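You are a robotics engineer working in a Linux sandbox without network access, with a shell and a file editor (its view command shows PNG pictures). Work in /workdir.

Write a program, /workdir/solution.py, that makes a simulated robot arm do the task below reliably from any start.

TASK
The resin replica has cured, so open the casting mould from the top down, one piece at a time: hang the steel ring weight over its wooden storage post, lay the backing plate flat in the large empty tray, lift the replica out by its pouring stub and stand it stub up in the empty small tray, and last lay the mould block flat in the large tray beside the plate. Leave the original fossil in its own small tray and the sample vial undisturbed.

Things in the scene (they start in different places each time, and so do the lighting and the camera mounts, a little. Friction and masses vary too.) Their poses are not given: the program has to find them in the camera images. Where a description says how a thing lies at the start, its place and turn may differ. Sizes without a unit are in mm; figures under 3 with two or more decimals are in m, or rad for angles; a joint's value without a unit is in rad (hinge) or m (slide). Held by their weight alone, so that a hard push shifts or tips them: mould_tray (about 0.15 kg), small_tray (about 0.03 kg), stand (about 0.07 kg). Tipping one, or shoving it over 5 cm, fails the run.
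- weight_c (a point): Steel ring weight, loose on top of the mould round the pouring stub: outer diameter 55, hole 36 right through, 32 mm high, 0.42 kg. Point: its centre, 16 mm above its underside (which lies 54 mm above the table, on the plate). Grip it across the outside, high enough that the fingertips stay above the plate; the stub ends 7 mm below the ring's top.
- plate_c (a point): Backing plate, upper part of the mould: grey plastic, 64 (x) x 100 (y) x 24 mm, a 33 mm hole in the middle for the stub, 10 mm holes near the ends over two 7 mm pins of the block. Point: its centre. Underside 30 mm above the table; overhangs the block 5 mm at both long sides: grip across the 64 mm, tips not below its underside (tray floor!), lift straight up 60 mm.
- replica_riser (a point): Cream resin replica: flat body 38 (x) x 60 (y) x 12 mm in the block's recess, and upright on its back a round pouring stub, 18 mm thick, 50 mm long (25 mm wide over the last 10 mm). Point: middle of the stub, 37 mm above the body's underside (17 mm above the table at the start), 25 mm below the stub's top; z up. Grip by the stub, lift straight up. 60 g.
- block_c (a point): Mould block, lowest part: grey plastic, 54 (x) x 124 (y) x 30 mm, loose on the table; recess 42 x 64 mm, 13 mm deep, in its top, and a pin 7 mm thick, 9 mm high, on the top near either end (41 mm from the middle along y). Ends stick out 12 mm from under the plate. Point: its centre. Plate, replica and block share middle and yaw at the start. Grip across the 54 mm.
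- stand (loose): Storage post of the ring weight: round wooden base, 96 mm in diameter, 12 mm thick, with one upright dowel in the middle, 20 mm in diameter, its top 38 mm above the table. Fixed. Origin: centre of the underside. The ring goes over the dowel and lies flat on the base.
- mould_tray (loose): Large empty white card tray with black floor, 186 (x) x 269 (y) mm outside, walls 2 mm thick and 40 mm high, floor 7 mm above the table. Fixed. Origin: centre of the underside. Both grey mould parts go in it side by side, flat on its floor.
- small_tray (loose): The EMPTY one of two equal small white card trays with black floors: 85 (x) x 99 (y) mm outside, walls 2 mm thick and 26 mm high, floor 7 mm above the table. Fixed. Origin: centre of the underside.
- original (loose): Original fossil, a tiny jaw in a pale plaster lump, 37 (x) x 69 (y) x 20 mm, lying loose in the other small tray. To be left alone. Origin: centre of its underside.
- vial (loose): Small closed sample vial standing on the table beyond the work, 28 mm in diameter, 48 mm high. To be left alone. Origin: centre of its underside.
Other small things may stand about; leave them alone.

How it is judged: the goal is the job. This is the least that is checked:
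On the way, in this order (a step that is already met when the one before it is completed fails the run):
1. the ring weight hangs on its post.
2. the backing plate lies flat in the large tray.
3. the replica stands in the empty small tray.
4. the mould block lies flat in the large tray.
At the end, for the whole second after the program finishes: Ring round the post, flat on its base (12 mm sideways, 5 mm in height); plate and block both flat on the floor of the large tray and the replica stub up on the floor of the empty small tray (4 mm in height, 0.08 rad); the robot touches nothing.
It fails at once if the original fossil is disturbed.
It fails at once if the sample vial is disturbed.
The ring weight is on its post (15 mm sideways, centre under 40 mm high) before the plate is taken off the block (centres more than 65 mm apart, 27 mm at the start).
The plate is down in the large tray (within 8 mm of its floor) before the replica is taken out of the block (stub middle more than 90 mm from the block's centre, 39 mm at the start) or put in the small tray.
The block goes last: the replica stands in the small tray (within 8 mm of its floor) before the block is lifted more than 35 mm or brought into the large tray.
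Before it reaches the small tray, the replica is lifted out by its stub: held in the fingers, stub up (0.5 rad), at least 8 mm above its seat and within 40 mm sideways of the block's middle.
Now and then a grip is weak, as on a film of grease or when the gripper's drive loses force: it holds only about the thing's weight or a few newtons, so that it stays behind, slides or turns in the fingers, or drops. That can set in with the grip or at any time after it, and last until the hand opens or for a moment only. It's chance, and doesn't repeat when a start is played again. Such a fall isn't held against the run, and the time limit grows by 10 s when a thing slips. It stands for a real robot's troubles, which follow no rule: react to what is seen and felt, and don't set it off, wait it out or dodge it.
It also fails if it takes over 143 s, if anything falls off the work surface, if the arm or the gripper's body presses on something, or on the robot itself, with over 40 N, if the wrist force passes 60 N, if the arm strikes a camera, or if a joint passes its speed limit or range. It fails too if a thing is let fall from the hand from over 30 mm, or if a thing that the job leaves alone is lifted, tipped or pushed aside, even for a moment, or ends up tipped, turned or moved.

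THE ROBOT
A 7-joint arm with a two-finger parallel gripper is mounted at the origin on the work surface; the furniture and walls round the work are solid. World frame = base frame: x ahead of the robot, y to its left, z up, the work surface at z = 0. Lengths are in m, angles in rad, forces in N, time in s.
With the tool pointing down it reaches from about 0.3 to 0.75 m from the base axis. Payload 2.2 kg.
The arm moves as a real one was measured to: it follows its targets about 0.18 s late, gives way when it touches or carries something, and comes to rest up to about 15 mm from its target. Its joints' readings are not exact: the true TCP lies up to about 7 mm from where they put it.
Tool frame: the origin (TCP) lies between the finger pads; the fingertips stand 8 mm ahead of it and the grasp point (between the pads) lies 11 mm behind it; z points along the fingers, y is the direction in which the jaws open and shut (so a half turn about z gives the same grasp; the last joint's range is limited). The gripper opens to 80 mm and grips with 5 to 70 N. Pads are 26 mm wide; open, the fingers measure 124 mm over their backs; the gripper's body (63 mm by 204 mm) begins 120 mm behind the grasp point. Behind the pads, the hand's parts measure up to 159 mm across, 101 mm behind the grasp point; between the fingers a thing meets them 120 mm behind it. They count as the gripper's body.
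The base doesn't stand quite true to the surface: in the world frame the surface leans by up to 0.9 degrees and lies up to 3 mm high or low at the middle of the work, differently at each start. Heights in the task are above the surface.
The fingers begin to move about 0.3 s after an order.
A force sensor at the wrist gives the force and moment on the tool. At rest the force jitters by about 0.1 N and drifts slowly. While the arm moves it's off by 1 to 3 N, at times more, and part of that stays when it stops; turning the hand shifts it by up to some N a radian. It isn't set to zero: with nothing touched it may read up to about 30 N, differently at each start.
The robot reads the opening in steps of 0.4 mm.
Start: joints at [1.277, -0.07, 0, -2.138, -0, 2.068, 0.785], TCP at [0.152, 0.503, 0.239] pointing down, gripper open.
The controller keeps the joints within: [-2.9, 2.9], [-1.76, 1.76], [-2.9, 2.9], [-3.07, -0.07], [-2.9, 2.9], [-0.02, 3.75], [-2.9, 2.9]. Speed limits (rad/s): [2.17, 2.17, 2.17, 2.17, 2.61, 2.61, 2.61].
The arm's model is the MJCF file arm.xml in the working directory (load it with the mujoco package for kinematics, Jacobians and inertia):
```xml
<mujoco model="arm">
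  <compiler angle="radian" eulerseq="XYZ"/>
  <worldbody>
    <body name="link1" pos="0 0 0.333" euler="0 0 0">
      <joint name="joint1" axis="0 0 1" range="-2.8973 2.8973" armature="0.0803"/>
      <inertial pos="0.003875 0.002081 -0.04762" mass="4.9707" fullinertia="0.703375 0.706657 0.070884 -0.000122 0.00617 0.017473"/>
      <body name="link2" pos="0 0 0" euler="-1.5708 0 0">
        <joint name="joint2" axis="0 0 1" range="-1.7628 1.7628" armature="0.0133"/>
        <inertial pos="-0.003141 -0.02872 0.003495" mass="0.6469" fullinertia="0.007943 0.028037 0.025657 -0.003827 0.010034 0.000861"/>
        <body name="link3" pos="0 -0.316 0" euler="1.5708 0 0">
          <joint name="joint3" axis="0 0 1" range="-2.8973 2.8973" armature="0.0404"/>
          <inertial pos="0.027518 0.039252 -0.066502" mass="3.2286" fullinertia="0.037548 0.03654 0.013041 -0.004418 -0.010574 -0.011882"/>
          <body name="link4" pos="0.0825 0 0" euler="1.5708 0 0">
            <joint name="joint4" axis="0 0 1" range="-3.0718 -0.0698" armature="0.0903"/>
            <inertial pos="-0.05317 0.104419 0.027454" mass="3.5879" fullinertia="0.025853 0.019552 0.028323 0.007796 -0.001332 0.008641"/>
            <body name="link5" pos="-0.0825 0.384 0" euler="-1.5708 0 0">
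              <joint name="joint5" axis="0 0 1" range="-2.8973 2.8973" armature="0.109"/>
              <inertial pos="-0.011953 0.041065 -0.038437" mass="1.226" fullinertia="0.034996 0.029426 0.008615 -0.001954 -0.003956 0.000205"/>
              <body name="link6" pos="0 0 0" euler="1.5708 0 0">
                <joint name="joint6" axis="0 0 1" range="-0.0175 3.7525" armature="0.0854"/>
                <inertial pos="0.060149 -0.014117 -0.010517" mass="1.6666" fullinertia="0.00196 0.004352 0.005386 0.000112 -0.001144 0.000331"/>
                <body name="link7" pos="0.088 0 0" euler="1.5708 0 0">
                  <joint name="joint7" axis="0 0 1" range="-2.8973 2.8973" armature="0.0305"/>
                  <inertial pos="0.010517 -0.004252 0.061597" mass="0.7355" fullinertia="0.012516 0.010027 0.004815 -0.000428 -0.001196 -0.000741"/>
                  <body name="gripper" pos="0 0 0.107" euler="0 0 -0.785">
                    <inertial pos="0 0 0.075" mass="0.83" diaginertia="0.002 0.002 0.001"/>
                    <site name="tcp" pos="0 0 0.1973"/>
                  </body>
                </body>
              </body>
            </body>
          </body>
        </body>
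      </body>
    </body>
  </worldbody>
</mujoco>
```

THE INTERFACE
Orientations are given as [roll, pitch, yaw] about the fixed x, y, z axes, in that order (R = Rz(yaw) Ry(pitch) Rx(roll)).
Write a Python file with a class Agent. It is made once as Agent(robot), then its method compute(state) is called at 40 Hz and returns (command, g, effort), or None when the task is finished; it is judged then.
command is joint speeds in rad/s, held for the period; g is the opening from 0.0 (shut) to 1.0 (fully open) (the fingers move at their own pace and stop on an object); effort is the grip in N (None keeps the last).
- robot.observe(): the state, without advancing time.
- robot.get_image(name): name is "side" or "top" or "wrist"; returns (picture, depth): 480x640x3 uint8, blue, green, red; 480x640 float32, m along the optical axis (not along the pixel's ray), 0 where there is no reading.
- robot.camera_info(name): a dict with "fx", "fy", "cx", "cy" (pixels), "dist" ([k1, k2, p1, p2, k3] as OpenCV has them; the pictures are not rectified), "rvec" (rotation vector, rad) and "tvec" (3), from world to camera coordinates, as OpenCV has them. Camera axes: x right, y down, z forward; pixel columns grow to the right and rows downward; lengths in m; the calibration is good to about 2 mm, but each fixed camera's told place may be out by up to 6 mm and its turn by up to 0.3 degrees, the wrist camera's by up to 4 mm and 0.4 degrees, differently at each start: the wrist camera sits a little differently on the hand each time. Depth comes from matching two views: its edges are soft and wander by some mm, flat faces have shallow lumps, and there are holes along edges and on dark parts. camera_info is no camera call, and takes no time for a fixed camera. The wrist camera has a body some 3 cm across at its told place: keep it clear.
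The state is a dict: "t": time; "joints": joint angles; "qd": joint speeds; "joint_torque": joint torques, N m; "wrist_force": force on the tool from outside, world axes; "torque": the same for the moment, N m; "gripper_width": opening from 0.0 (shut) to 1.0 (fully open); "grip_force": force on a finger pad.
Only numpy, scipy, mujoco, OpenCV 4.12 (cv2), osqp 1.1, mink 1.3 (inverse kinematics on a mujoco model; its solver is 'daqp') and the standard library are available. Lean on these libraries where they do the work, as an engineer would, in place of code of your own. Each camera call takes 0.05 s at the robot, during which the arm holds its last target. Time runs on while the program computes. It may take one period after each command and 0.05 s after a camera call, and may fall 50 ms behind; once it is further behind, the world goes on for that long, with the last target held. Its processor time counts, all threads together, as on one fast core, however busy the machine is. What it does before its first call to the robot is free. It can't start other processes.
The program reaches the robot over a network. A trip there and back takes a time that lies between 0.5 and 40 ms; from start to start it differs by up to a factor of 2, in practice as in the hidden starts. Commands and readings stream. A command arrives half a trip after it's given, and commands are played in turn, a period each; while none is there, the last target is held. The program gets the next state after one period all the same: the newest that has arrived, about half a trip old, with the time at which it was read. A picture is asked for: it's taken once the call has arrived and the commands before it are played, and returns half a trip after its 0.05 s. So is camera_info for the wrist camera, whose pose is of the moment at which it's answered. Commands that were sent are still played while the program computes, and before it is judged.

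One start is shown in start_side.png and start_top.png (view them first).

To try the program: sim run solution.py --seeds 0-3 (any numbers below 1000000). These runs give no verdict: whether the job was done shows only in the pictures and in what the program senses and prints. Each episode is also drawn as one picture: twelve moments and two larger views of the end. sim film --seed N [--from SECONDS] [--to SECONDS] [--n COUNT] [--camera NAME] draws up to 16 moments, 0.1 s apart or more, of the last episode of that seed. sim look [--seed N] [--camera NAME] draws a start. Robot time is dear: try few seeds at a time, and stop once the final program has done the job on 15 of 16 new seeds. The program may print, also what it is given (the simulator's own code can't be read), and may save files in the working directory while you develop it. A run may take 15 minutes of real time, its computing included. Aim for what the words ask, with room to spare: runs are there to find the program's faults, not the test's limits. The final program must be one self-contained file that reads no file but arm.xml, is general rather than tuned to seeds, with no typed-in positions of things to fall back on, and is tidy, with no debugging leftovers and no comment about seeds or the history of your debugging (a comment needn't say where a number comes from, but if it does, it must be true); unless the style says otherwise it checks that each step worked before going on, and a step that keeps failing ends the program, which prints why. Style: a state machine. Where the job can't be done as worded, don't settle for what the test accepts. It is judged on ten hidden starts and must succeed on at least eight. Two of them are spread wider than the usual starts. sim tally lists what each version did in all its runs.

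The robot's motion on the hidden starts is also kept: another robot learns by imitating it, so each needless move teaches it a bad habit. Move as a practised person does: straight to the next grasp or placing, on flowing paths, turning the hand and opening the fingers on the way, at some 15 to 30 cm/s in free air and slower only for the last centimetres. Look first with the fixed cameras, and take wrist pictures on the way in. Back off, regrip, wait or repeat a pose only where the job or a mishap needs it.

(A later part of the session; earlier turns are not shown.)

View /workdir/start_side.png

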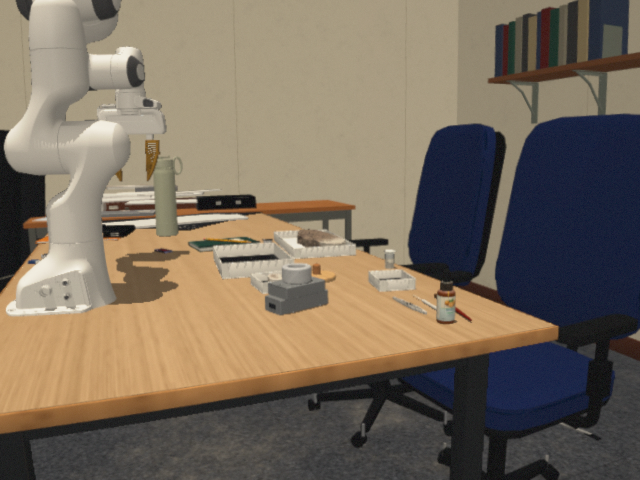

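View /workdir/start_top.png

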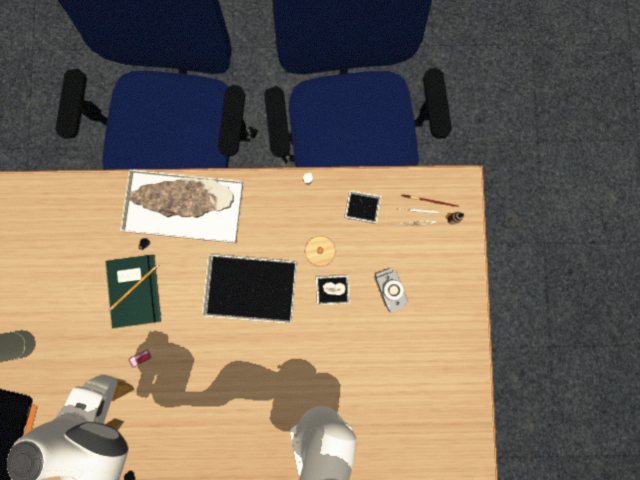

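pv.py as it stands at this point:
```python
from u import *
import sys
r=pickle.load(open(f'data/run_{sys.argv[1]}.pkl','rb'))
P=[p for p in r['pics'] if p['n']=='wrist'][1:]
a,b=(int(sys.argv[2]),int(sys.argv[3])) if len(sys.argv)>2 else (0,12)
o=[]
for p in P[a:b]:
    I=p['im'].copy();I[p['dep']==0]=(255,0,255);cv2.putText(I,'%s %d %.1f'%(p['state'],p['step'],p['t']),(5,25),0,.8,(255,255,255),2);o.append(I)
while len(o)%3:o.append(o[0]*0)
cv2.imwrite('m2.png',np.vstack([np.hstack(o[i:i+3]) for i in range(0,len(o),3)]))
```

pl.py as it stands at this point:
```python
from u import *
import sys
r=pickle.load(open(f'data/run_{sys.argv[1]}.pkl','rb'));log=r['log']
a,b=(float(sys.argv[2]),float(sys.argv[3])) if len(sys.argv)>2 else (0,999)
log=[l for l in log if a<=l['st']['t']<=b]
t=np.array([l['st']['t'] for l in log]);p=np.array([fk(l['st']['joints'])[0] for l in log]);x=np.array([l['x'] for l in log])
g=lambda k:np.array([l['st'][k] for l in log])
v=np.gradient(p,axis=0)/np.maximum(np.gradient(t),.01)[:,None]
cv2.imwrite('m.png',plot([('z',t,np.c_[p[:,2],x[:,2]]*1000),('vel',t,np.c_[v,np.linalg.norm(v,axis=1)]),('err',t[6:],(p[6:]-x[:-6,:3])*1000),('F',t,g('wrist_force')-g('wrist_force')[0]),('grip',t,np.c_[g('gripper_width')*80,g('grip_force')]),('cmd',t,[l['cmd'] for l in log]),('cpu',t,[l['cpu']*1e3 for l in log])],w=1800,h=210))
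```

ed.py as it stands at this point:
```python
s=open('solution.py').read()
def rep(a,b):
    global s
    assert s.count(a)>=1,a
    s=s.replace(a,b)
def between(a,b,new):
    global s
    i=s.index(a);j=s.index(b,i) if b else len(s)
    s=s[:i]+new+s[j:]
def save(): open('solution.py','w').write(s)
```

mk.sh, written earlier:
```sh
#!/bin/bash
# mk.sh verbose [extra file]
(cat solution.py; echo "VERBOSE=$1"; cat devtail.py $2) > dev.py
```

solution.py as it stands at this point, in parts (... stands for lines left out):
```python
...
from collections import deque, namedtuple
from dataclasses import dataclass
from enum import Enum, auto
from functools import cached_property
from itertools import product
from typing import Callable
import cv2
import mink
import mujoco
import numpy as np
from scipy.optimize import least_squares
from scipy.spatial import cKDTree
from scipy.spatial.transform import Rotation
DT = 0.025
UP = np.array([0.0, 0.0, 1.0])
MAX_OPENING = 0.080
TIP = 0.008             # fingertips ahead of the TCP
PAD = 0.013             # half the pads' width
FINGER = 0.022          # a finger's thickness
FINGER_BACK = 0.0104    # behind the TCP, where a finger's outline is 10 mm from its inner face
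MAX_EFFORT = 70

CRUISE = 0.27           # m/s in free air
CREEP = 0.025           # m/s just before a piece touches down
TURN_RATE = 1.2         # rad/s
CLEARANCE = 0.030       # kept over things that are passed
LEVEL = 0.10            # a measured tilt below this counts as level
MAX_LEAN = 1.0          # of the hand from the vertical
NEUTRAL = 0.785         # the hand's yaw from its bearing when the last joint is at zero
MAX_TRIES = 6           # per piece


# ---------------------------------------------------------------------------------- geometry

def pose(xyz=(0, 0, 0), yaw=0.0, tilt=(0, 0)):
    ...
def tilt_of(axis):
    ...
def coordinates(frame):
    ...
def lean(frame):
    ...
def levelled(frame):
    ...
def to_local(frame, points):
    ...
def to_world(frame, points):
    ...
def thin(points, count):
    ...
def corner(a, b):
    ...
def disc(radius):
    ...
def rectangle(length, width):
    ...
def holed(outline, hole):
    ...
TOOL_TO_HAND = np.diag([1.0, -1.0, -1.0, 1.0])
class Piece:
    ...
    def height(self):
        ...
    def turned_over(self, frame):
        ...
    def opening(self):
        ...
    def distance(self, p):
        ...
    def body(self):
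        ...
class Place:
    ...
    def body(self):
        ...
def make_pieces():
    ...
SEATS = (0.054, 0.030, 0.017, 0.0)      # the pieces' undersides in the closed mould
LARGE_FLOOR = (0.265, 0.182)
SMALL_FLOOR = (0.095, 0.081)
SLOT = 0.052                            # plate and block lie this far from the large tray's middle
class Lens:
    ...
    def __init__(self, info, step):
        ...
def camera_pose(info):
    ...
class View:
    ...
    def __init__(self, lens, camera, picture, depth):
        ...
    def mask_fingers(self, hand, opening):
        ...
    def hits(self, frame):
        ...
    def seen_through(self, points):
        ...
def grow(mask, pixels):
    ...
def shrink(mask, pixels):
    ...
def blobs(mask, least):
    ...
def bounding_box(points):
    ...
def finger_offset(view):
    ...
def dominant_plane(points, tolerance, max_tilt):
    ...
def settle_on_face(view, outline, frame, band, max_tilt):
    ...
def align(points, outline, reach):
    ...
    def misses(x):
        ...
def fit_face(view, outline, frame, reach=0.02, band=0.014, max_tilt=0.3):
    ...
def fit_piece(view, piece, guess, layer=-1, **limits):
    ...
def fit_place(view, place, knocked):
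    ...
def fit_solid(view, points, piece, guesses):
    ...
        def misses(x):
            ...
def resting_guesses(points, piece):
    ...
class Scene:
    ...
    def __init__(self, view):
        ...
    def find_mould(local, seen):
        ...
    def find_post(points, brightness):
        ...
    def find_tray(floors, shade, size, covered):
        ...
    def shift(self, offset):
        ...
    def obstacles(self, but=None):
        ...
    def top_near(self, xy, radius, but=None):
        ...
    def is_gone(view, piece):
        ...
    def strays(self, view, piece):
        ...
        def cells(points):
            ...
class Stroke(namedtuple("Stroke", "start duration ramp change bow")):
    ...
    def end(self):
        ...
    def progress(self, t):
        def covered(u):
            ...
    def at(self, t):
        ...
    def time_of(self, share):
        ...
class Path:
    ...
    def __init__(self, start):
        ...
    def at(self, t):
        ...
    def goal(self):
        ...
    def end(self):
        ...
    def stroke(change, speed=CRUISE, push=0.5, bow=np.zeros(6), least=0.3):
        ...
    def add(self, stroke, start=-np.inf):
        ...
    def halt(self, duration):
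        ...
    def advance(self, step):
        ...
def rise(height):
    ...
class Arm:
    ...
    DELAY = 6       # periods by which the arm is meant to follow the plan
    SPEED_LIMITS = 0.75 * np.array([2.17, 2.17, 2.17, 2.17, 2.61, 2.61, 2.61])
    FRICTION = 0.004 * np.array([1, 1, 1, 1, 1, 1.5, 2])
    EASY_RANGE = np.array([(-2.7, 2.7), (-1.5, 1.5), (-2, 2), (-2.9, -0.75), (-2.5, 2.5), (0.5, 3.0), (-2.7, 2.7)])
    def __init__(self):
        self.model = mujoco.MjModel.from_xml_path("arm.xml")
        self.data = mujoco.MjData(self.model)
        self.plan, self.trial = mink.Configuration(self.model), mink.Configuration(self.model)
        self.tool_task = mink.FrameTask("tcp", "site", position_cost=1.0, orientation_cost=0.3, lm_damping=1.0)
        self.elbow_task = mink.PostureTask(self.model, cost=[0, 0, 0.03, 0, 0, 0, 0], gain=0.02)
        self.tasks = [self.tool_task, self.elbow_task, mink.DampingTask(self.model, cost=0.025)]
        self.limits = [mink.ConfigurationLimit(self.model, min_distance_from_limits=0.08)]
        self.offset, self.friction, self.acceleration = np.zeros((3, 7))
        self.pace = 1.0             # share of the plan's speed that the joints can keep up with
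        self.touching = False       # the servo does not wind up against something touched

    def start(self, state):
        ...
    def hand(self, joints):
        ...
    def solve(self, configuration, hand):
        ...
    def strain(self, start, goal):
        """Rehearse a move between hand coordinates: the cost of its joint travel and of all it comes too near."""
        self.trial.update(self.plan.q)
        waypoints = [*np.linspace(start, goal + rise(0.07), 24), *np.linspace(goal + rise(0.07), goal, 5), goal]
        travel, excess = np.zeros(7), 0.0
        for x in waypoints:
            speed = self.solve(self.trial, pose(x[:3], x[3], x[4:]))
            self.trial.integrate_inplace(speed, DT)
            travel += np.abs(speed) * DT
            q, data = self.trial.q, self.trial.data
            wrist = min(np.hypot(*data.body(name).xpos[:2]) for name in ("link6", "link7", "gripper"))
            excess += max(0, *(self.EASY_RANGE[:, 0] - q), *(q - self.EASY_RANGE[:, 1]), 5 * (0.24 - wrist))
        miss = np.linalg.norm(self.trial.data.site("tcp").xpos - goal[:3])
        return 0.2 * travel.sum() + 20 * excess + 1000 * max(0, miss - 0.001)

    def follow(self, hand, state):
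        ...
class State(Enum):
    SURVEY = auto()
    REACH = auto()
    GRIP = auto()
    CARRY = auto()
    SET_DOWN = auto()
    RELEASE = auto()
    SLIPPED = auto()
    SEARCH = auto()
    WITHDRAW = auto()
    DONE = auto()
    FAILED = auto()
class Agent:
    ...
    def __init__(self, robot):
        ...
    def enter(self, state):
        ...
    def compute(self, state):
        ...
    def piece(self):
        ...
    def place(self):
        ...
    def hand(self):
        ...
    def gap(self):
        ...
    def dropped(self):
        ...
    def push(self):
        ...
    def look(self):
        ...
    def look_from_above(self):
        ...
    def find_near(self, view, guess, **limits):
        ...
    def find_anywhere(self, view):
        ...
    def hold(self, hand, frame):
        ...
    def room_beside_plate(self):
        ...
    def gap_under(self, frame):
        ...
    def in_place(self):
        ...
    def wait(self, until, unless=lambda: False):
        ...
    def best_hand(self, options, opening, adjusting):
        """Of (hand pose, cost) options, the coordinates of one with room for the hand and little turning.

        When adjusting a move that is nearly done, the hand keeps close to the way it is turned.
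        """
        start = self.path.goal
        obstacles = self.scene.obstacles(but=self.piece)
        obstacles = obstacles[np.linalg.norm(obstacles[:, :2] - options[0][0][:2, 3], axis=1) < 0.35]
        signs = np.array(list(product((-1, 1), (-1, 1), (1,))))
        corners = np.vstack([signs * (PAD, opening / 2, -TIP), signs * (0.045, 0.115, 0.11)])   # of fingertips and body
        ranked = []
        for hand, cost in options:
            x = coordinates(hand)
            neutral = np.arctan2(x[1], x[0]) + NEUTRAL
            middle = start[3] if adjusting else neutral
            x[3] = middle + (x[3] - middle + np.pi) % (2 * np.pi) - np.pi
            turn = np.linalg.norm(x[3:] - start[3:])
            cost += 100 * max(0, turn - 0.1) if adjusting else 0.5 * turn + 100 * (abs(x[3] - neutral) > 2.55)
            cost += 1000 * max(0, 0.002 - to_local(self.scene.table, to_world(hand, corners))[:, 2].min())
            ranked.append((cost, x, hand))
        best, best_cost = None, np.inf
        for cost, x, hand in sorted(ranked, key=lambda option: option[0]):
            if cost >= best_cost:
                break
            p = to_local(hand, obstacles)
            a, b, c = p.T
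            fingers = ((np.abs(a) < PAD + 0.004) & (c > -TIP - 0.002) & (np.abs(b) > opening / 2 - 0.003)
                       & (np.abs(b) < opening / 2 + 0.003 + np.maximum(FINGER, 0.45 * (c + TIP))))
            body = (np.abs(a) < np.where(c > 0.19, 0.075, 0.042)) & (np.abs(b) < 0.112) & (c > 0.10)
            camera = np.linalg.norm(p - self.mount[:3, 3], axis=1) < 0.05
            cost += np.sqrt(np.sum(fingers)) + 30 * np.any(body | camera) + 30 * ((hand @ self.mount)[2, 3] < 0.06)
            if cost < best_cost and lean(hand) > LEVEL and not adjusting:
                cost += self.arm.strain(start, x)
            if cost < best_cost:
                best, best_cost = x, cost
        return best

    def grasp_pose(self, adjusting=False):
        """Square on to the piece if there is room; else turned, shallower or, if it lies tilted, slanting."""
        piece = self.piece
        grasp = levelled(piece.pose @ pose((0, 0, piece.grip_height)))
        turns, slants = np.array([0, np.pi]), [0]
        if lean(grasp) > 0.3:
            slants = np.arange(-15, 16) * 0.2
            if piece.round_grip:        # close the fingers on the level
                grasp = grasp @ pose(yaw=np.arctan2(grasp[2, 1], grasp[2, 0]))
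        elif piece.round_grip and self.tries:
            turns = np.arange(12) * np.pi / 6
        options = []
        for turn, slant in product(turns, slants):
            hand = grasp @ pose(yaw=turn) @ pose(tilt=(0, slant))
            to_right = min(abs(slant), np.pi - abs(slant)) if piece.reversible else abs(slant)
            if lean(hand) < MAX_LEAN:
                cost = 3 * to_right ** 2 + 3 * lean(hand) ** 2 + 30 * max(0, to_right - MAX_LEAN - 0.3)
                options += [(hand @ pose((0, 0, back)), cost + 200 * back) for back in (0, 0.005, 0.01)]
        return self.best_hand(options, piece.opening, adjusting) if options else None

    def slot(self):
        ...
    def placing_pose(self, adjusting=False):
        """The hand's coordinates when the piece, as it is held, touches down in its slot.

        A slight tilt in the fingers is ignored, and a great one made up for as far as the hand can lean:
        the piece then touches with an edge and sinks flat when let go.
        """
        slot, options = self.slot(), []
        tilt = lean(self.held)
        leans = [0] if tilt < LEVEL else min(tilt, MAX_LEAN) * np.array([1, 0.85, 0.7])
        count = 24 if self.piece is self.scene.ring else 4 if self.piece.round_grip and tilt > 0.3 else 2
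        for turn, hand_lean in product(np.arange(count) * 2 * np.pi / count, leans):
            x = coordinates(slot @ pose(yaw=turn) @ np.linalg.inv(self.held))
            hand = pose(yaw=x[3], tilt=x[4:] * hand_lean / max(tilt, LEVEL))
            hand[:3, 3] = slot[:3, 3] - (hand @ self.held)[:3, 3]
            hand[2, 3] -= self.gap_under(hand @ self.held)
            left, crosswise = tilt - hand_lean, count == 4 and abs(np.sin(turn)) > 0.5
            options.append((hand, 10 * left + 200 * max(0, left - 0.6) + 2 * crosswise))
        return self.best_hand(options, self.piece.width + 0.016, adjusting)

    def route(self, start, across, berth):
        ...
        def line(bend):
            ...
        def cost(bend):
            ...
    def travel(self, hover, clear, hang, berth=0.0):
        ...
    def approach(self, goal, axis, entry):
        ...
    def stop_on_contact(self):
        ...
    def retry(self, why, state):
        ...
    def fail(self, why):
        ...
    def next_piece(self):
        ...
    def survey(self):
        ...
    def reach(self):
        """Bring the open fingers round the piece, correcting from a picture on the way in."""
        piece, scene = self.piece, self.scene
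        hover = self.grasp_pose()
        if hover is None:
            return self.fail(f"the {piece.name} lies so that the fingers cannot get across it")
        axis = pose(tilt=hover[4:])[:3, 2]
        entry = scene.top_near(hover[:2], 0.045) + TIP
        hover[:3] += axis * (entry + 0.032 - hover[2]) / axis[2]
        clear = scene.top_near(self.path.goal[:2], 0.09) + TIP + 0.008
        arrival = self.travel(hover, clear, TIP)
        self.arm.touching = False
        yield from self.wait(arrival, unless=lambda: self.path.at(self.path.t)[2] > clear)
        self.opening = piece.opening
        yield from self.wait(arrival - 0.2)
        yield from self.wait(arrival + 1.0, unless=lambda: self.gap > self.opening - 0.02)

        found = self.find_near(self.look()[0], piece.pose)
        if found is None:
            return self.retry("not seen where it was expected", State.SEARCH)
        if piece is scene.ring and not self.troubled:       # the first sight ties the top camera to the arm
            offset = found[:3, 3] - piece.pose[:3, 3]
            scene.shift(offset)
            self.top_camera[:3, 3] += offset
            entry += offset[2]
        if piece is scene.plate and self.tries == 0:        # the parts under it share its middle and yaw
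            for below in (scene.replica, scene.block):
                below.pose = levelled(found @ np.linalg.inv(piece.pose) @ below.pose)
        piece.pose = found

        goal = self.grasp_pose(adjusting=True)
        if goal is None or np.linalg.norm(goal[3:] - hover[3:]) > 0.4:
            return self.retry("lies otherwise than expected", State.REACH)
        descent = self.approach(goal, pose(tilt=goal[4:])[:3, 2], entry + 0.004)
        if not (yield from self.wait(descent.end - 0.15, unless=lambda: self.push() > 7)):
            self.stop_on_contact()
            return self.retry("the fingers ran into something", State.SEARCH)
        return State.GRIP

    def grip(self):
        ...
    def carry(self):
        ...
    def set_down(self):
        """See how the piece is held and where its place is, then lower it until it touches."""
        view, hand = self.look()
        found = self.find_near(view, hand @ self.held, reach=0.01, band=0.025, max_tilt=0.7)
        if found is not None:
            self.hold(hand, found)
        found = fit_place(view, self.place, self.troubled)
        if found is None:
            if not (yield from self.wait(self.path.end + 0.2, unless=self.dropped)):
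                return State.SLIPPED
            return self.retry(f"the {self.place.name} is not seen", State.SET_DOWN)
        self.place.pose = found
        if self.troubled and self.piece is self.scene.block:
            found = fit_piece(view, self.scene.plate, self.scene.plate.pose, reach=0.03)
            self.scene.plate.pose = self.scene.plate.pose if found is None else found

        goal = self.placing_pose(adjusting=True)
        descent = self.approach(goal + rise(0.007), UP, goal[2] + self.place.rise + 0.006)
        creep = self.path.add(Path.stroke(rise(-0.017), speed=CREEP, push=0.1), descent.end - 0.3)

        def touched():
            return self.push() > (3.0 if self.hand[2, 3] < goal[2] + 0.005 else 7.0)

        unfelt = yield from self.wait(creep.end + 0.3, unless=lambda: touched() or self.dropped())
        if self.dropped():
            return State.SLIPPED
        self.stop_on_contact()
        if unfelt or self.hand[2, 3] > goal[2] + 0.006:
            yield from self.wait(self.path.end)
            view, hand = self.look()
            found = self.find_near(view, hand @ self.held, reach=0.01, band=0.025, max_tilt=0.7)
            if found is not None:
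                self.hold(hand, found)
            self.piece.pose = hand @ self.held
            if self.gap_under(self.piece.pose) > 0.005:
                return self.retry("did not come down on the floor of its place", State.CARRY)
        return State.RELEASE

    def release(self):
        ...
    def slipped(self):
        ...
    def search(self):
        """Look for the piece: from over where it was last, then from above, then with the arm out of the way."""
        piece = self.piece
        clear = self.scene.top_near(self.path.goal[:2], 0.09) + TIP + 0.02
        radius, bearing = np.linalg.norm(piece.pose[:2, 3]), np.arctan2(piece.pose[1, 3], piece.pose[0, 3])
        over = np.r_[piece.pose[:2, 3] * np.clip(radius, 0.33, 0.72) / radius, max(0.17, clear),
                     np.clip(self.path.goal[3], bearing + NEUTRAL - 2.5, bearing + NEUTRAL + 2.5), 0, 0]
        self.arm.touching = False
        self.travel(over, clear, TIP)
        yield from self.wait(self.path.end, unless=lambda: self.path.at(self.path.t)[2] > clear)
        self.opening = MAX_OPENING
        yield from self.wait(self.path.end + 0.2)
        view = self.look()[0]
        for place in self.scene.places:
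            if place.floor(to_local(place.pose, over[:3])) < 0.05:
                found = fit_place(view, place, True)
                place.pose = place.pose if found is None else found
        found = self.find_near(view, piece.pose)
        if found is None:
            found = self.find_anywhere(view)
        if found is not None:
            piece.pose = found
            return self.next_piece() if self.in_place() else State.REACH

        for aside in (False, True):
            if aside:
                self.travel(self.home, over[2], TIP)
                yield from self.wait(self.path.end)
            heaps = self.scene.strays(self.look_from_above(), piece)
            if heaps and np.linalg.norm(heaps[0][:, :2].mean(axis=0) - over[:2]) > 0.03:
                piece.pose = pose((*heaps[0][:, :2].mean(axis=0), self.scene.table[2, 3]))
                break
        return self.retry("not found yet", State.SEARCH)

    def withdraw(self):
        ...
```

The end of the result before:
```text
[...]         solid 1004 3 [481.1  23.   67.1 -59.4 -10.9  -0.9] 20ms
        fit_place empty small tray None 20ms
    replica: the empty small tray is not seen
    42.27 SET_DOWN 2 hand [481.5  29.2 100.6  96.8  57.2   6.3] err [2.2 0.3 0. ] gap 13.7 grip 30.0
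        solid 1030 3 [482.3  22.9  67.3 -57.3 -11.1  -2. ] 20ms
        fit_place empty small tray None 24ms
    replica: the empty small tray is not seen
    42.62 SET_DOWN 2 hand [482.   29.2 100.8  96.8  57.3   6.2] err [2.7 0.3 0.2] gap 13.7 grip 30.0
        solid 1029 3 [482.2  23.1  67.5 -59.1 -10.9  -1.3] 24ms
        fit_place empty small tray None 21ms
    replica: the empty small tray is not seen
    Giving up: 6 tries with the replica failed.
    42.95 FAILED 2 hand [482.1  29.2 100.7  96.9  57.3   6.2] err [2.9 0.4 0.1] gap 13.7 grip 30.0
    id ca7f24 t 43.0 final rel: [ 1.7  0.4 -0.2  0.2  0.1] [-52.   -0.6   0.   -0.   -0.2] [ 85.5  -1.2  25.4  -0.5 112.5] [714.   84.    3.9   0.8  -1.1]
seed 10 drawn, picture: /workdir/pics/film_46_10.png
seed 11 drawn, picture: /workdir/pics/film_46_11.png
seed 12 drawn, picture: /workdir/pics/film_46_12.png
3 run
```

```bash
cd /workdir; python pv.py 1b2b06 1 7; cp m2.png a.png; python pv.py 6e4aa6 13 19; cp m2.png b.png; python pv.py ca7f24 10 16; python -c "
import cv2,numpy as np
cv2.imwrite('m2.png',cv2.resize(np.vstack([cv2.imread(f) for f in('a.png','b.png','m2.png')]),None,fx=.75,fy=.75,interpolation=3))"; python pl.py 1b2b06 9 16
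```

View /workdir/m2.png

View /workdir/pics/film_46_11.png

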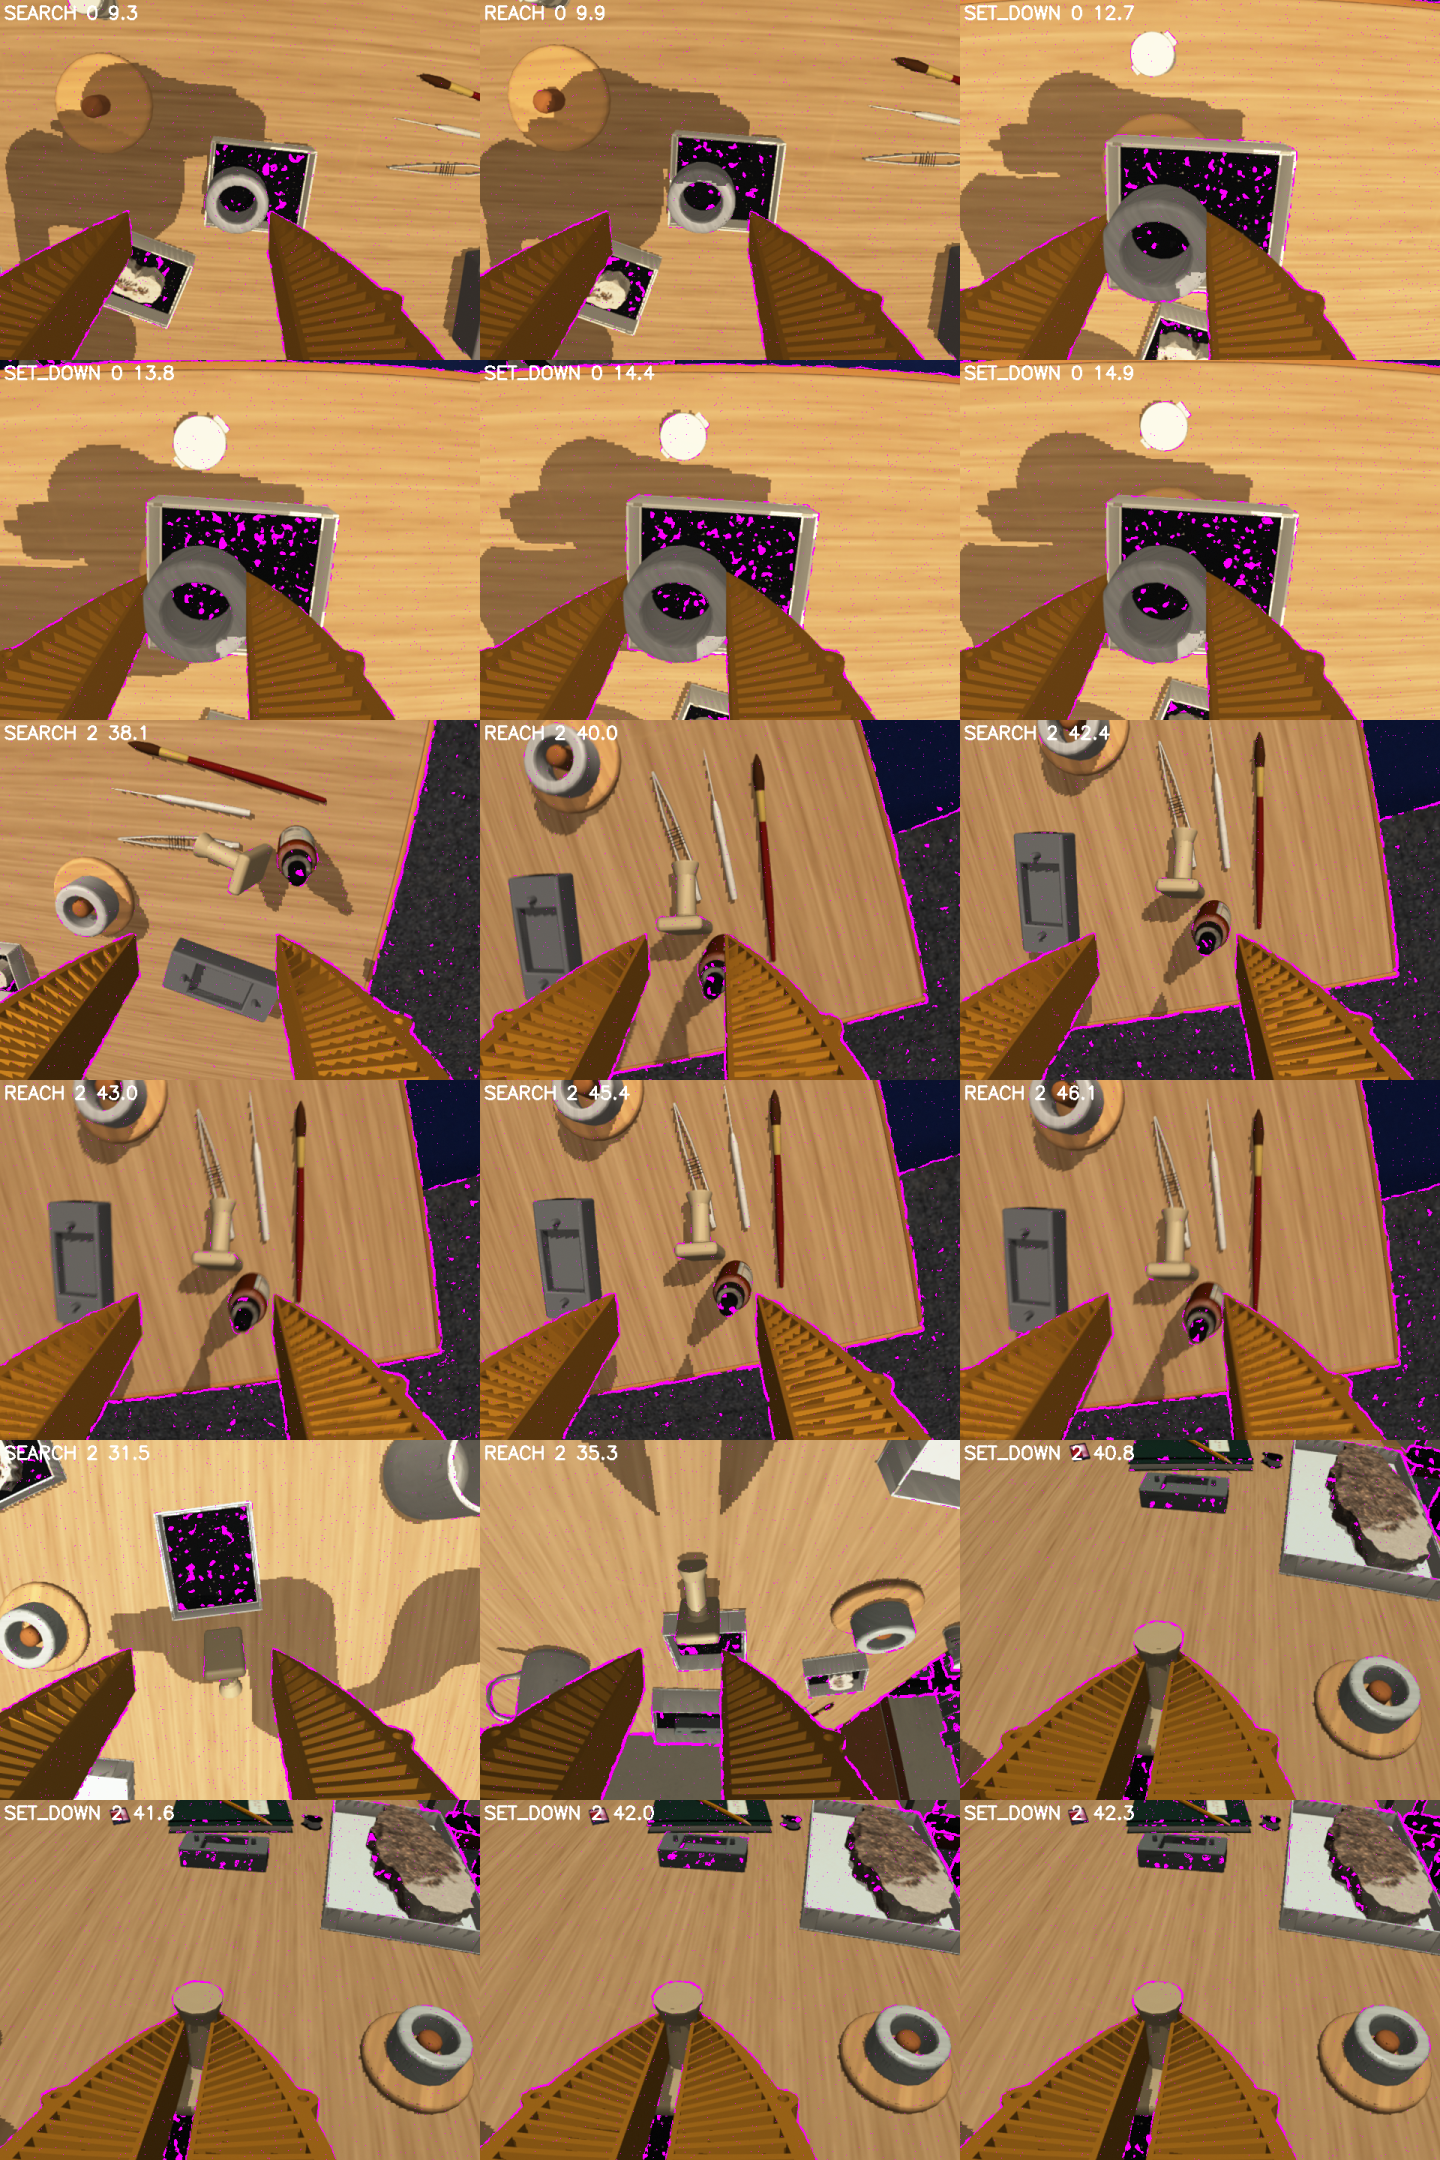

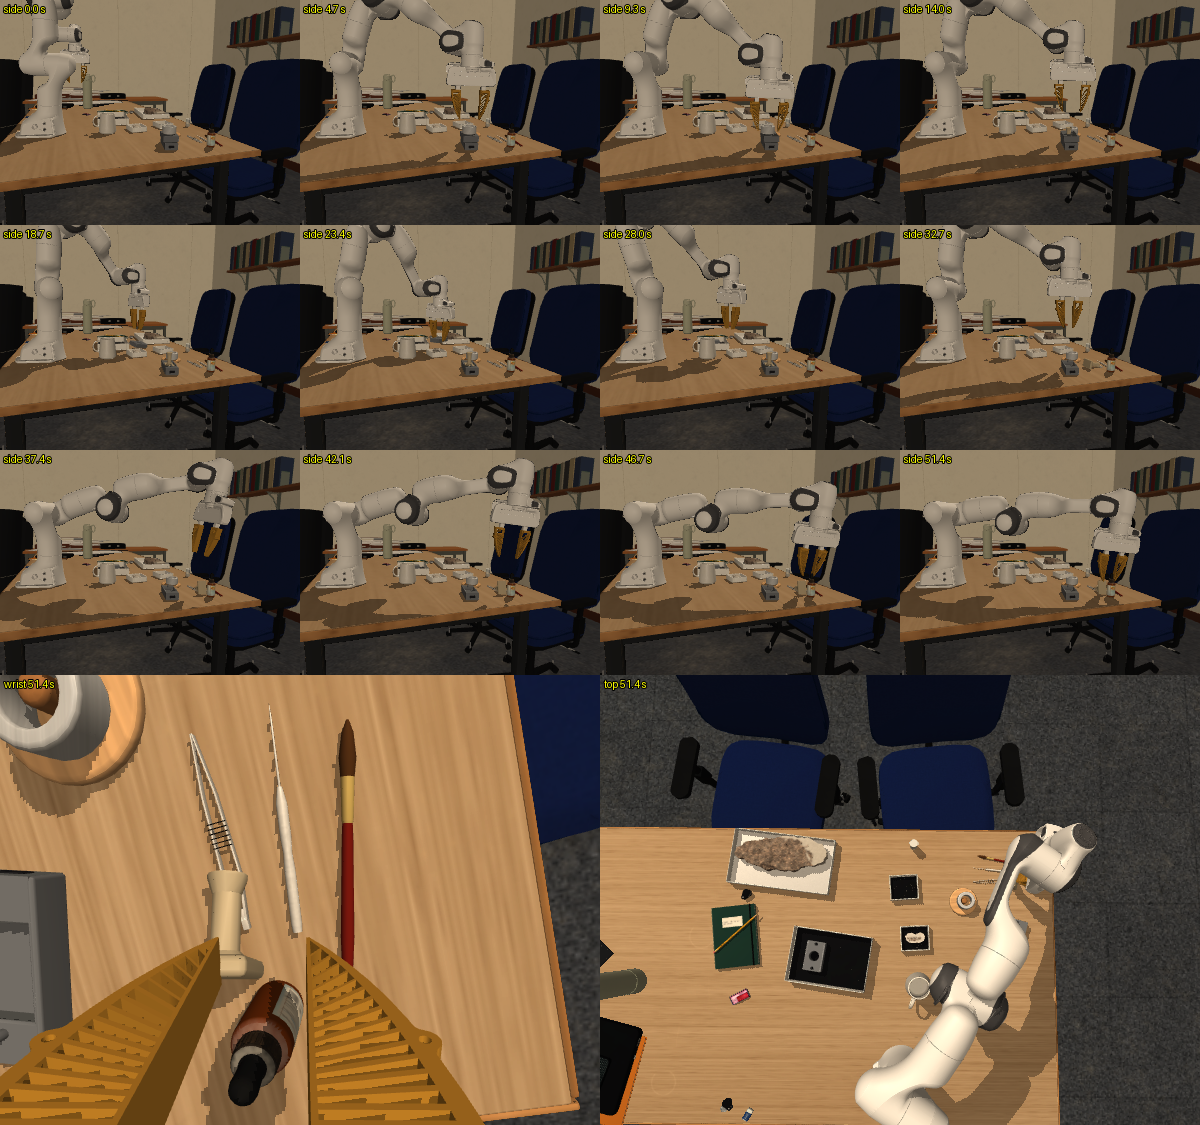

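```bash
cd /workdir; cat > e5.py <<'E'
from ed import *
rep("""        self.data = mujoco.MjData(self.model)
""","""        self.model.jnt_range[3, 1] = -0.5       # beyond this the elbow would pass through straight
        self.data = mujoco.MjData(self.model)
""")
rep("""            wrist = min(np.hypot(*data.body(name).xpos[:2]) for name in ("link6", "link7", "gripper"))
            excess += max(0, *(self.EASY_RANGE[:, 0] - q), *(q - self.EASY_RANGE[:, 1]), 5 * (0.24 - wrist))
""","""            wrist = np.array([data.body(name).xpos for name in ("link6", "link7", "gripper")])
            cramped = max(0.24 - np.hypot(*wrist[:, :2].T).min(), 0.16 - wrist[:2, 2].min())    # by base or table
            excess += max(0, *(self.EASY_RANGE[:, 0] - q), *(q - self.EASY_RANGE[:, 1]), 5 * cramped)
""")
rep("rise(0.07)","rise(0.09)")
rep("1000 * max(0, miss - 0.001)","10000 * max(0, miss - 0.001)")
rep("MAX_LEAN = 1.0  ","MAX_LEAN = 1.15 ")
rep("to_right - MAX_LEAN - 0.3","to_right - MAX_LEAN - 0.15")
rep("np.array([1, 0.85, 0.7])","np.array([1, 0.87, 0.74, 0.6])")
rep("(np.abs(b) > opening / 2 - 0.003)","(np.abs(b) > self.piece.width / 2 - 0.003)")
rep("cost += np.sqrt(np.sum(fingers)) +","cost += 2 * np.sqrt(np.sum(fingers)) +")
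rep("""        options = []
        for turn, slant""","""        spare = min(0.017, piece.height - piece.grip_height + TIP - 0.009)      # by which a grip can be shallower
        options = []
        for turn, slant""")
rep("for back in (0, 0.005, 0.01)]","for back in np.linspace(0, spare, 4)]")
rep("""        axis = pose(tilt=hover[4:])[:3, 2]
""","""        jaws = pose(yaw=hover[3], tilt=hover[4:])[:3, 1]
        axis = UP - jaws[2] * jaws      # the steepest way in that is parallel to the pads
""")
rep("self.approach(goal, pose(tilt=goal[4:])[:3, 2], entry + 0.004)","self.approach(goal, axis, entry + 0.004)")
between("        found = fit_place(view, self.place, self.troubled)","        if self.troubled and self.piece is",'''        leaning = lean(hand) > 0.3      # the fingers may then hide the place, and the last sight of it has to do
        found = fit_place(view, self.place, self.troubled and not leaning)
        if found is not None:
            self.place.pose = found
        elif not leaning:
            if not (yield from self.wait(self.path.end + 0.2, unless=self.dropped)):
                return State.SLIPPED
            return self.retry(f"the {self.place.name} is not seen", State.SET_DOWN)
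''')
rep("over[:3])) < 0.05","over[:3])) < 0.08")
save()
E
python e5.py; OMP_NUM_THREADS=1 python off.py 1 | cut -c1-120; cat > inj3.py <<'E'
import hashlib
_B3=Agent
class Agent(_B3):
    def survey(s):
        r=yield from super().survey()
        s.inj=PLAN[hashlib.md5(np.asarray(s.infos['top']['tvec']).tobytes()).hexdigest()[:6]];s.i0=None;s.iu=-1
        return r
PLAN={'1b2b06':{0:.56,2:.4},'6e4aa6':{2:.24},'ca7f24':{2:.65}}
E
./mk.sh 0 "inj.py inj3.py"; sim run dev.py --seeds 10-12 | cut -c1-170 | grep -v -e " CARRY " -e fit_piece
```

```text
0 r 0.51 lean 36 47 resid  7 cpu 0.03 0.19 [ 0.08  1.09 -1.   -0.42  2.28 -1.7   2.28  1.86  0.14]
0 r 0.63 lean 25 57 resid  9 cpu 0.05 0.13 [ 0.24  1.07 -1.   -0.55  1.81 -1.07  2.13  1.42  0.23]
0 r 0.43 lean 44 34 resid 12 cpu 0.03 0.30 [ 0.09  1.36 -1.   -0.34  2.56 -1.8   2.29  1.72  0.15]
0 r 0.60 lean 33 42 resid 15 cpu 0.04 0.22 [ 0.21  1.08 -1.   -0.51  1.96 -1.11  2.17  1.45  0.26]
0 r 0.55 lean 44 34 resid 12 cpu 0.03 0.30 [ 0.15  1.22 -1.   -0.46  2.15 -1.42  2.58  1.26  0.16]
0 r 0.62 lean 33 42 resid 15 cpu 0.05 0.20 [ 0.07  0.8  -1.   -0.53  1.96 -1.48  2.44  1.29  0.22]
2 r 0.51 lean 33 40 resid 29 cpu 0.03 0.06 [ 0.16  1.16 -1.   -0.42  2.31 -1.01  2.39  2.22  0.13]
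2 r 0.57 lean 33 40 resid 29 cpu 0.03 0.06 [ 0.26  1.76 -0.76 -0.41  2.41 -1.04  2.77  1.41  0.25]
2 r 0.55 lean 33 66 resid  3 cpu 0.05 0.04 [ 0.21  0.98 -1.   -0.46  2.2  -0.97  2.48  1.51  0.22]
2 r 0.60 lean 33 57 resid 11 cpu 0.02 0.06 [ 0.21  1.73 -0.87 -0.44  2.3  -1.34  2.75  1.49  0.28]
2 r 0.48 lean 33 66 resid  3 cpu 0.04 0.01 [ 0.15  1.33 -1.   -0.38  2.52 -1.22  2.59  2.27  0.14]
2 r 0.47 lean 33 57 resid 11 cpu 0.02 0.03 [ 0.19  1.05 -1.   -0.38  2.43 -0.76  2.28  2.07  0.27]
0 r 0.51 lean 36 47 resid  7 cpu 0.03 0.20 [ 0.05  1.42 -1.   -0.42  2.28 -1.88  2.3   1.79  0.14]
0 r 0.62 lean 44 34 resid 12 cpu 0.02 0.24 [ 0.13  0.69 -1.   -0.54  1.86 -1.19  2.17  1.3   0.24]
0 r 0.45 lean 36 47 resid  7 cpu 0.03 0.20 [ 0.07  1.16 -1.   -0.36  2.5  -1.75  2.36  2.01  0.15]
0 r 0.60 lean 33 57 resid  0 cpu 0.09 0.09 [ 0.21  0.97 -1.   -0.51  1.95 -1.09  2.17  1.47  0.3 ]
0 r 0.65 lean 33 42 resid 15 cpu 0.03 0.20 [ 0.18  0.8  -1.   -0.57  1.72 -1.07  2.11  1.36  0.22]
0 r 0.61 lean 36 47 resid  7 cpu 0.06 0.18 [ 0.19  1.06 -1.   -0.52  1.92 -1.03  2.17  1.36  0.28]
2 r 0.56 lean 45 50 resid  7 cpu 0.03 0.06 [ 0.27  1.31 -1.   -0.48  2.09 -0.96  2.21  1.64  0.17]
2 r 0.58 lean 33 40 resid 29 cpu 0.03 0.07 [ 0.78  1.96 -0.44 -0.4   2.43 -1.9   3.06  1.56  0.24]
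2 r 0.57 lean 33 40 resid 29 cpu 0.02 0.06 [ 0.1   0.94 -1.   -0.48  2.1  -1.41  2.42  1.37  0.19]
2 r 0.62 lean 33 40 resid 29 cpu 0.01 0.06 [ 0.05  0.72 -1.   -0.53  1.9  -1.58  2.23  1.52  0.27]
2 r 0.48 lean 33 66 resid  3 cpu 0.02 0.01 [ 0.11  1.25 -1.   -0.39  2.38 -1.22  2.28  2.22  0.13]
2 r 0.51 lean 33 57 resid 11 cpu 0.03 0.03 [ 0.4   1.51 -1.   -0.43  2.28 -0.75  2.32  1.81  0.38]
seed 10: ran (57.19 s, 1.02 s of it while the program computed)
  peaks (forces smoothed over 0.04 s; joint_speed as a share of its limit): {'wrist_N': 6.15, 'joint_speed': 0.55}
  printed:
    INJECT 0 0.56
    ring weight: slipped out of the fingers
    7.82 SEARCH 0 hand [628.2 -75.5 130.6   3.6  -0.   -0.5] err [-36.7 -73.6   4.1] gap 43.0 grip 0.0
        solid 635 3 None 23ms
        solid 1157 19 [ 658.6 -107.4   41.1   76.4    3.8  -89.9] 148ms
    9.27 REACH 0 hand [620.7 -82.  169.6   3.7  -0.3   0.1] err [-1.1  0.  -0.4] gap 80.1 grip 0.0
        solid 3819 3 [ 629.1 -110.1   37.8  106.9   -5.7   83.7] 20ms
    11.60 GRIP 0 hand [ 644.3 -107.9   55.3    3.3   -1.7   27.4] err [-3.7  0.9  5.8] gap 80.1 grip 0.0
    15.28 SET_DOWN 0 hand [677.4  27.  120.4  91.2  55.2   4.7] err [-3.3 -4.7 23.4] gap 49.2 grip 50.6
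    16.56 RELEASE 0 hand [677.7  29.9  40.4  93.8  55.6   1.8] err [0.1 0.7 1. ] gap 49.2 grip 50.9
    INJECT 2 0.4
    replica: slipped out of the fingers
    33.23 SEARCH 2 hand [ 561.3 -240.7  121.6   51.4    0.1    0.1] err [-35.4 -71.3   1.6] gap 7.0 grip 0.0
        solid 112 3 None 32ms
        solid 906 19 [ 510.3 -252.7   25.5 -161.2  -97.3  -33.2] 156ms
    34.66 REACH 2 hand [ 557.5 -249.4  169.5   71.6    0.     0.2] err [ 0.   0.  -0.5] gap 80.1 grip 0.0
        solid 1918 3 [ 512.2 -245.2   25.2 -161.4  -96.2  -32.9] 28ms
    37.30 GRIP 2 hand [ 497.5 -209.4   35.3  109.   -31.1  -10.4] err [-2.9  1.4 12.2] gap 44.1 grip 0.0
    41.30 SET_DOWN 2 hand [ 619.2 -122.8  120.6   86.2   55.    -5.1] err [-2.8 -3.3 20.7] gap 14.8 grip 30.0
        solid 909 3 [ 619.1 -126.6   85.6  169.4  -13.9    0.1] 23ms
        fit_place empty small tray None 11ms
    42.88 RELEASE 2 hand [ 621.8 -119.9   44.9   91.2   57.4    1.1] err [-0.5 -0.2  1. ] gap 14.8 grip 30.0
        solid 1630 1 [ 621.9 -119.7    7.  -158.7   -0.6   -0.2] 8ms
    replica: is not seen lying in its place
    43.33 SEARCH 2 hand [ 621.9 -120.2   44.3   91.3   57.2    1.3] err [-0.3 -0.5  0.5] gap 25.4 grip 0.0
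        solid 1593 1 [ 627.  -119.8   11.3  179.5    1.     0.2] 8ms
    The mould is open and all four pieces are in their places.
    id 1b2b06 t 55.7 final rel: [ 0.7  5.  -0.1 -0.1 -0.5] [51.9 -4.3 -0.  -0.1  0.1] [ 3.7 -5.7 -0.1  0.3 -1.6] [-53.7  -1.8  -0.2   0.1  -0.2]
seed 11: ran (47.72 s, 1.08 s of it while the program computed)
  peaks (forces smoothed over 0.04 s; joint_speed as a share of its limit): {'wrist_N': 9.1, 'joint_speed': 0.51}
  printed:
    INJECT 2 0.24
    replica: slipped out of the fingers
    22.76 SEARCH 2 hand [ 514.  -271.8  115.    79.7    0.3    0.2] err [-24.5 -74.5  -0.6] gap 7.0 grip 0.0
        solid 11 3 None 0ms
        solid 520 19 None 146ms
        solid 216 19 None 148ms
        solid 159 19 [ 610.1 -393.9  -24.    46.5  -41.5   -0.6] 169ms
    24.18 REACH 2 hand [ 510.7 -279.1  169.3   83.7   -0.2    0.4] err [-1.4  0.1 -0.7] gap 80.1 grip 0.0
        solid 480 3 None 28ms
    replica: not seen where it was expected
    25.73 SEARCH 2 hand [ 594.3 -359.3  131.4   89.7    3.7    0. ] err [-15.5  13.   61.9] gap 44.1 grip 0.0
        solid 423 3 None 24ms
        solid 908 19 [ 556.4 -357.2   22.6   85.2    6.5  100.5] 152ms
    27.26 REACH 2 hand [ 606.  -390.9  168.7   90.9    0.3    0.1] err [ 1.2 -0.3 -1.3] gap 80.1 grip 0.0
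        solid 1380 3 [ 553.7 -358.6   22.2   85.     6.3  100.9] 20ms
    30.34 GRIP 2 hand [ 586.4 -362.4   26.5   -3.9    1.2   21.1] err [-0.6 -1.7 10.9] gap 44.1 grip 0.0
    34.52 SET_DOWN 2 hand [602.9  -7.7 139.8  92.7  63.8   6.7] err [-4.4 -8.  46.1] gap 14.8 grip 29.8
        solid 1025 3 [602.3 -18.2 107.2 177.8 -16.8   1.7] 19ms
    35.72 RELEASE 2 hand [607.3   1.9  40.9  98.2  65.3   9. ] err [1.3 0.4 1. ] gap 14.8 grip 29.8
        solid 1830 3 [ 606.3   -5.6    3.9 -174.    -1.4   -0.3] 24ms
    The mould is open and all four pieces are in their places.
    id 6e4aa6 t 46.3 final rel: [ 2.   2.4  0.4  0.2 -0. ] [48.2 -3.5 -0.1  0.   0. ] [ 2.2  1.4 -1.2  2.9  0.4] [-57.   -1.1   0.4   0.1  -0.3]
seed 12: ran (41.48 s, 1.11 s of it while the program computed)
  peaks (forces smoothed over 0.04 s; joint_speed as a share of its limit): {'wrist_N': 28.78, 'joint_speed': 0.42}
  printed:
    INJECT 2 0.65
    replica: slipped out of the fingers
    23.43 SEARCH 2 hand [475.9  53.  117.3 -84.6   0.2  -0. ] err [-4.8 27.2 14.1] gap 7.0 grip 0.0
        solid 1391 1 None 8ms
    24.51 REACH 2 hand [474.1  59.2 171.5 -90.9   0.3  -0.2] err [-2.2  1.3  1.5] gap 75.8 grip 0.0
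        solid 306 3 None 36ms
    replica: not seen where it was expected
    25.36 SEARCH 2 hand [480.4  54.2 117.6 -85.3  -7.3  -1.4] err [-1.3  1.4 16.8] gap 46.1 grip 0.0
        solid 245 3 None 32ms
        solid 1023 19 None 155ms
    replica: not found yet
    26.83 SEARCH 2 hand [484.2  45.6 170.2 -83.2   0.   -0.1] err [-0.9  0.2  0.2] gap 80.1 grip 0.0
        solid 367 3 None 20ms
        solid 1056 19 None 160ms
        solid 53 19 None 0ms
        solid 126 19 [539.5 528.6 -46.4 133.2   1.8   0.3] 146ms
    29.73 REACH 2 hand [597.6 407.4 169.6 -64.   -0.3   0.1] err [ 3.3  0.9 -0.4] gap 80.1 grip 0.0
        solid 367 3 [539.6 531.5 -45.4 135.5   1.6  -2.4] 24ms
    replica: the fingers ran into something
    32.05 SEARCH 2 hand [538.3 530.1  20.3 -14.3  -0.1   0.2] err [ 0.2 -0.4  1. ] gap 44.1 grip 13.0
        solid 270 3 [536.4 529.2 -44.4 117.8   0.5   2.5] 20ms
    33.45 REACH 2 hand [510.2 502.5 169.7 -14.5  -0.   -0. ] err [-2.8 -2.7 -0.3] gap 80.1 grip 0.0
        solid 341 3 [538.7 528.5 -44.7 115.9   0.1  -0.8] 27ms
    34.90 GRIP 2 hand [539.2 529.2  18.9 -34.3  -0.    0. ] err [ 1.   0.8 12.6] gap 44.1 grip 9.7
    replica: the fingers did not close on it
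    36.80 SEARCH 2 hand [547.7 540.   21.9 -34.4   1.8  -1.8] err [ 9.4 11.6 15.6] gap 35.5 grip 11.3
        solid 242 3 [539.5 529.1 -44.6 168.4   0.6  -0.7] 24ms
    38.27 REACH 2 hand [509.8 500.2 167.7 -34.2  -0.2   0.1] err [-4.1 -4.  -2.3] gap 80.1 grip 0.0
        solid 399 3 [539.3 528.6 -44.7 -30.6  -0.1  -1.6] 28ms
    replica: the fingers ran into something
    Giving up: 6 tries with the replica failed.
    39.98 FAILED 2 hand [540.5 530.2  20.5  -0.4   0.1   0. ] err [2.1 1.5 1. ] gap 44.1 grip 11.9
    id ca7f24 t 40.0 final rel: [ 2.1  0.7 -0.1 -0.1 -0. ] [-52.6  -1.3  -0.1  -0.1   0.1] [ 499.7 -149.6  -47.5   -0.3   -0.9] [713.9  83.1   4.2   0.7  -1.2]
seed 10 drawn, picture: /workdir/pics/film_49_10.png
seed 11 drawn, picture: /workdir/pics/film_49_11.png
seed 12 drawn, picture: /workdir/pics/film_49_12.png
3 run
```

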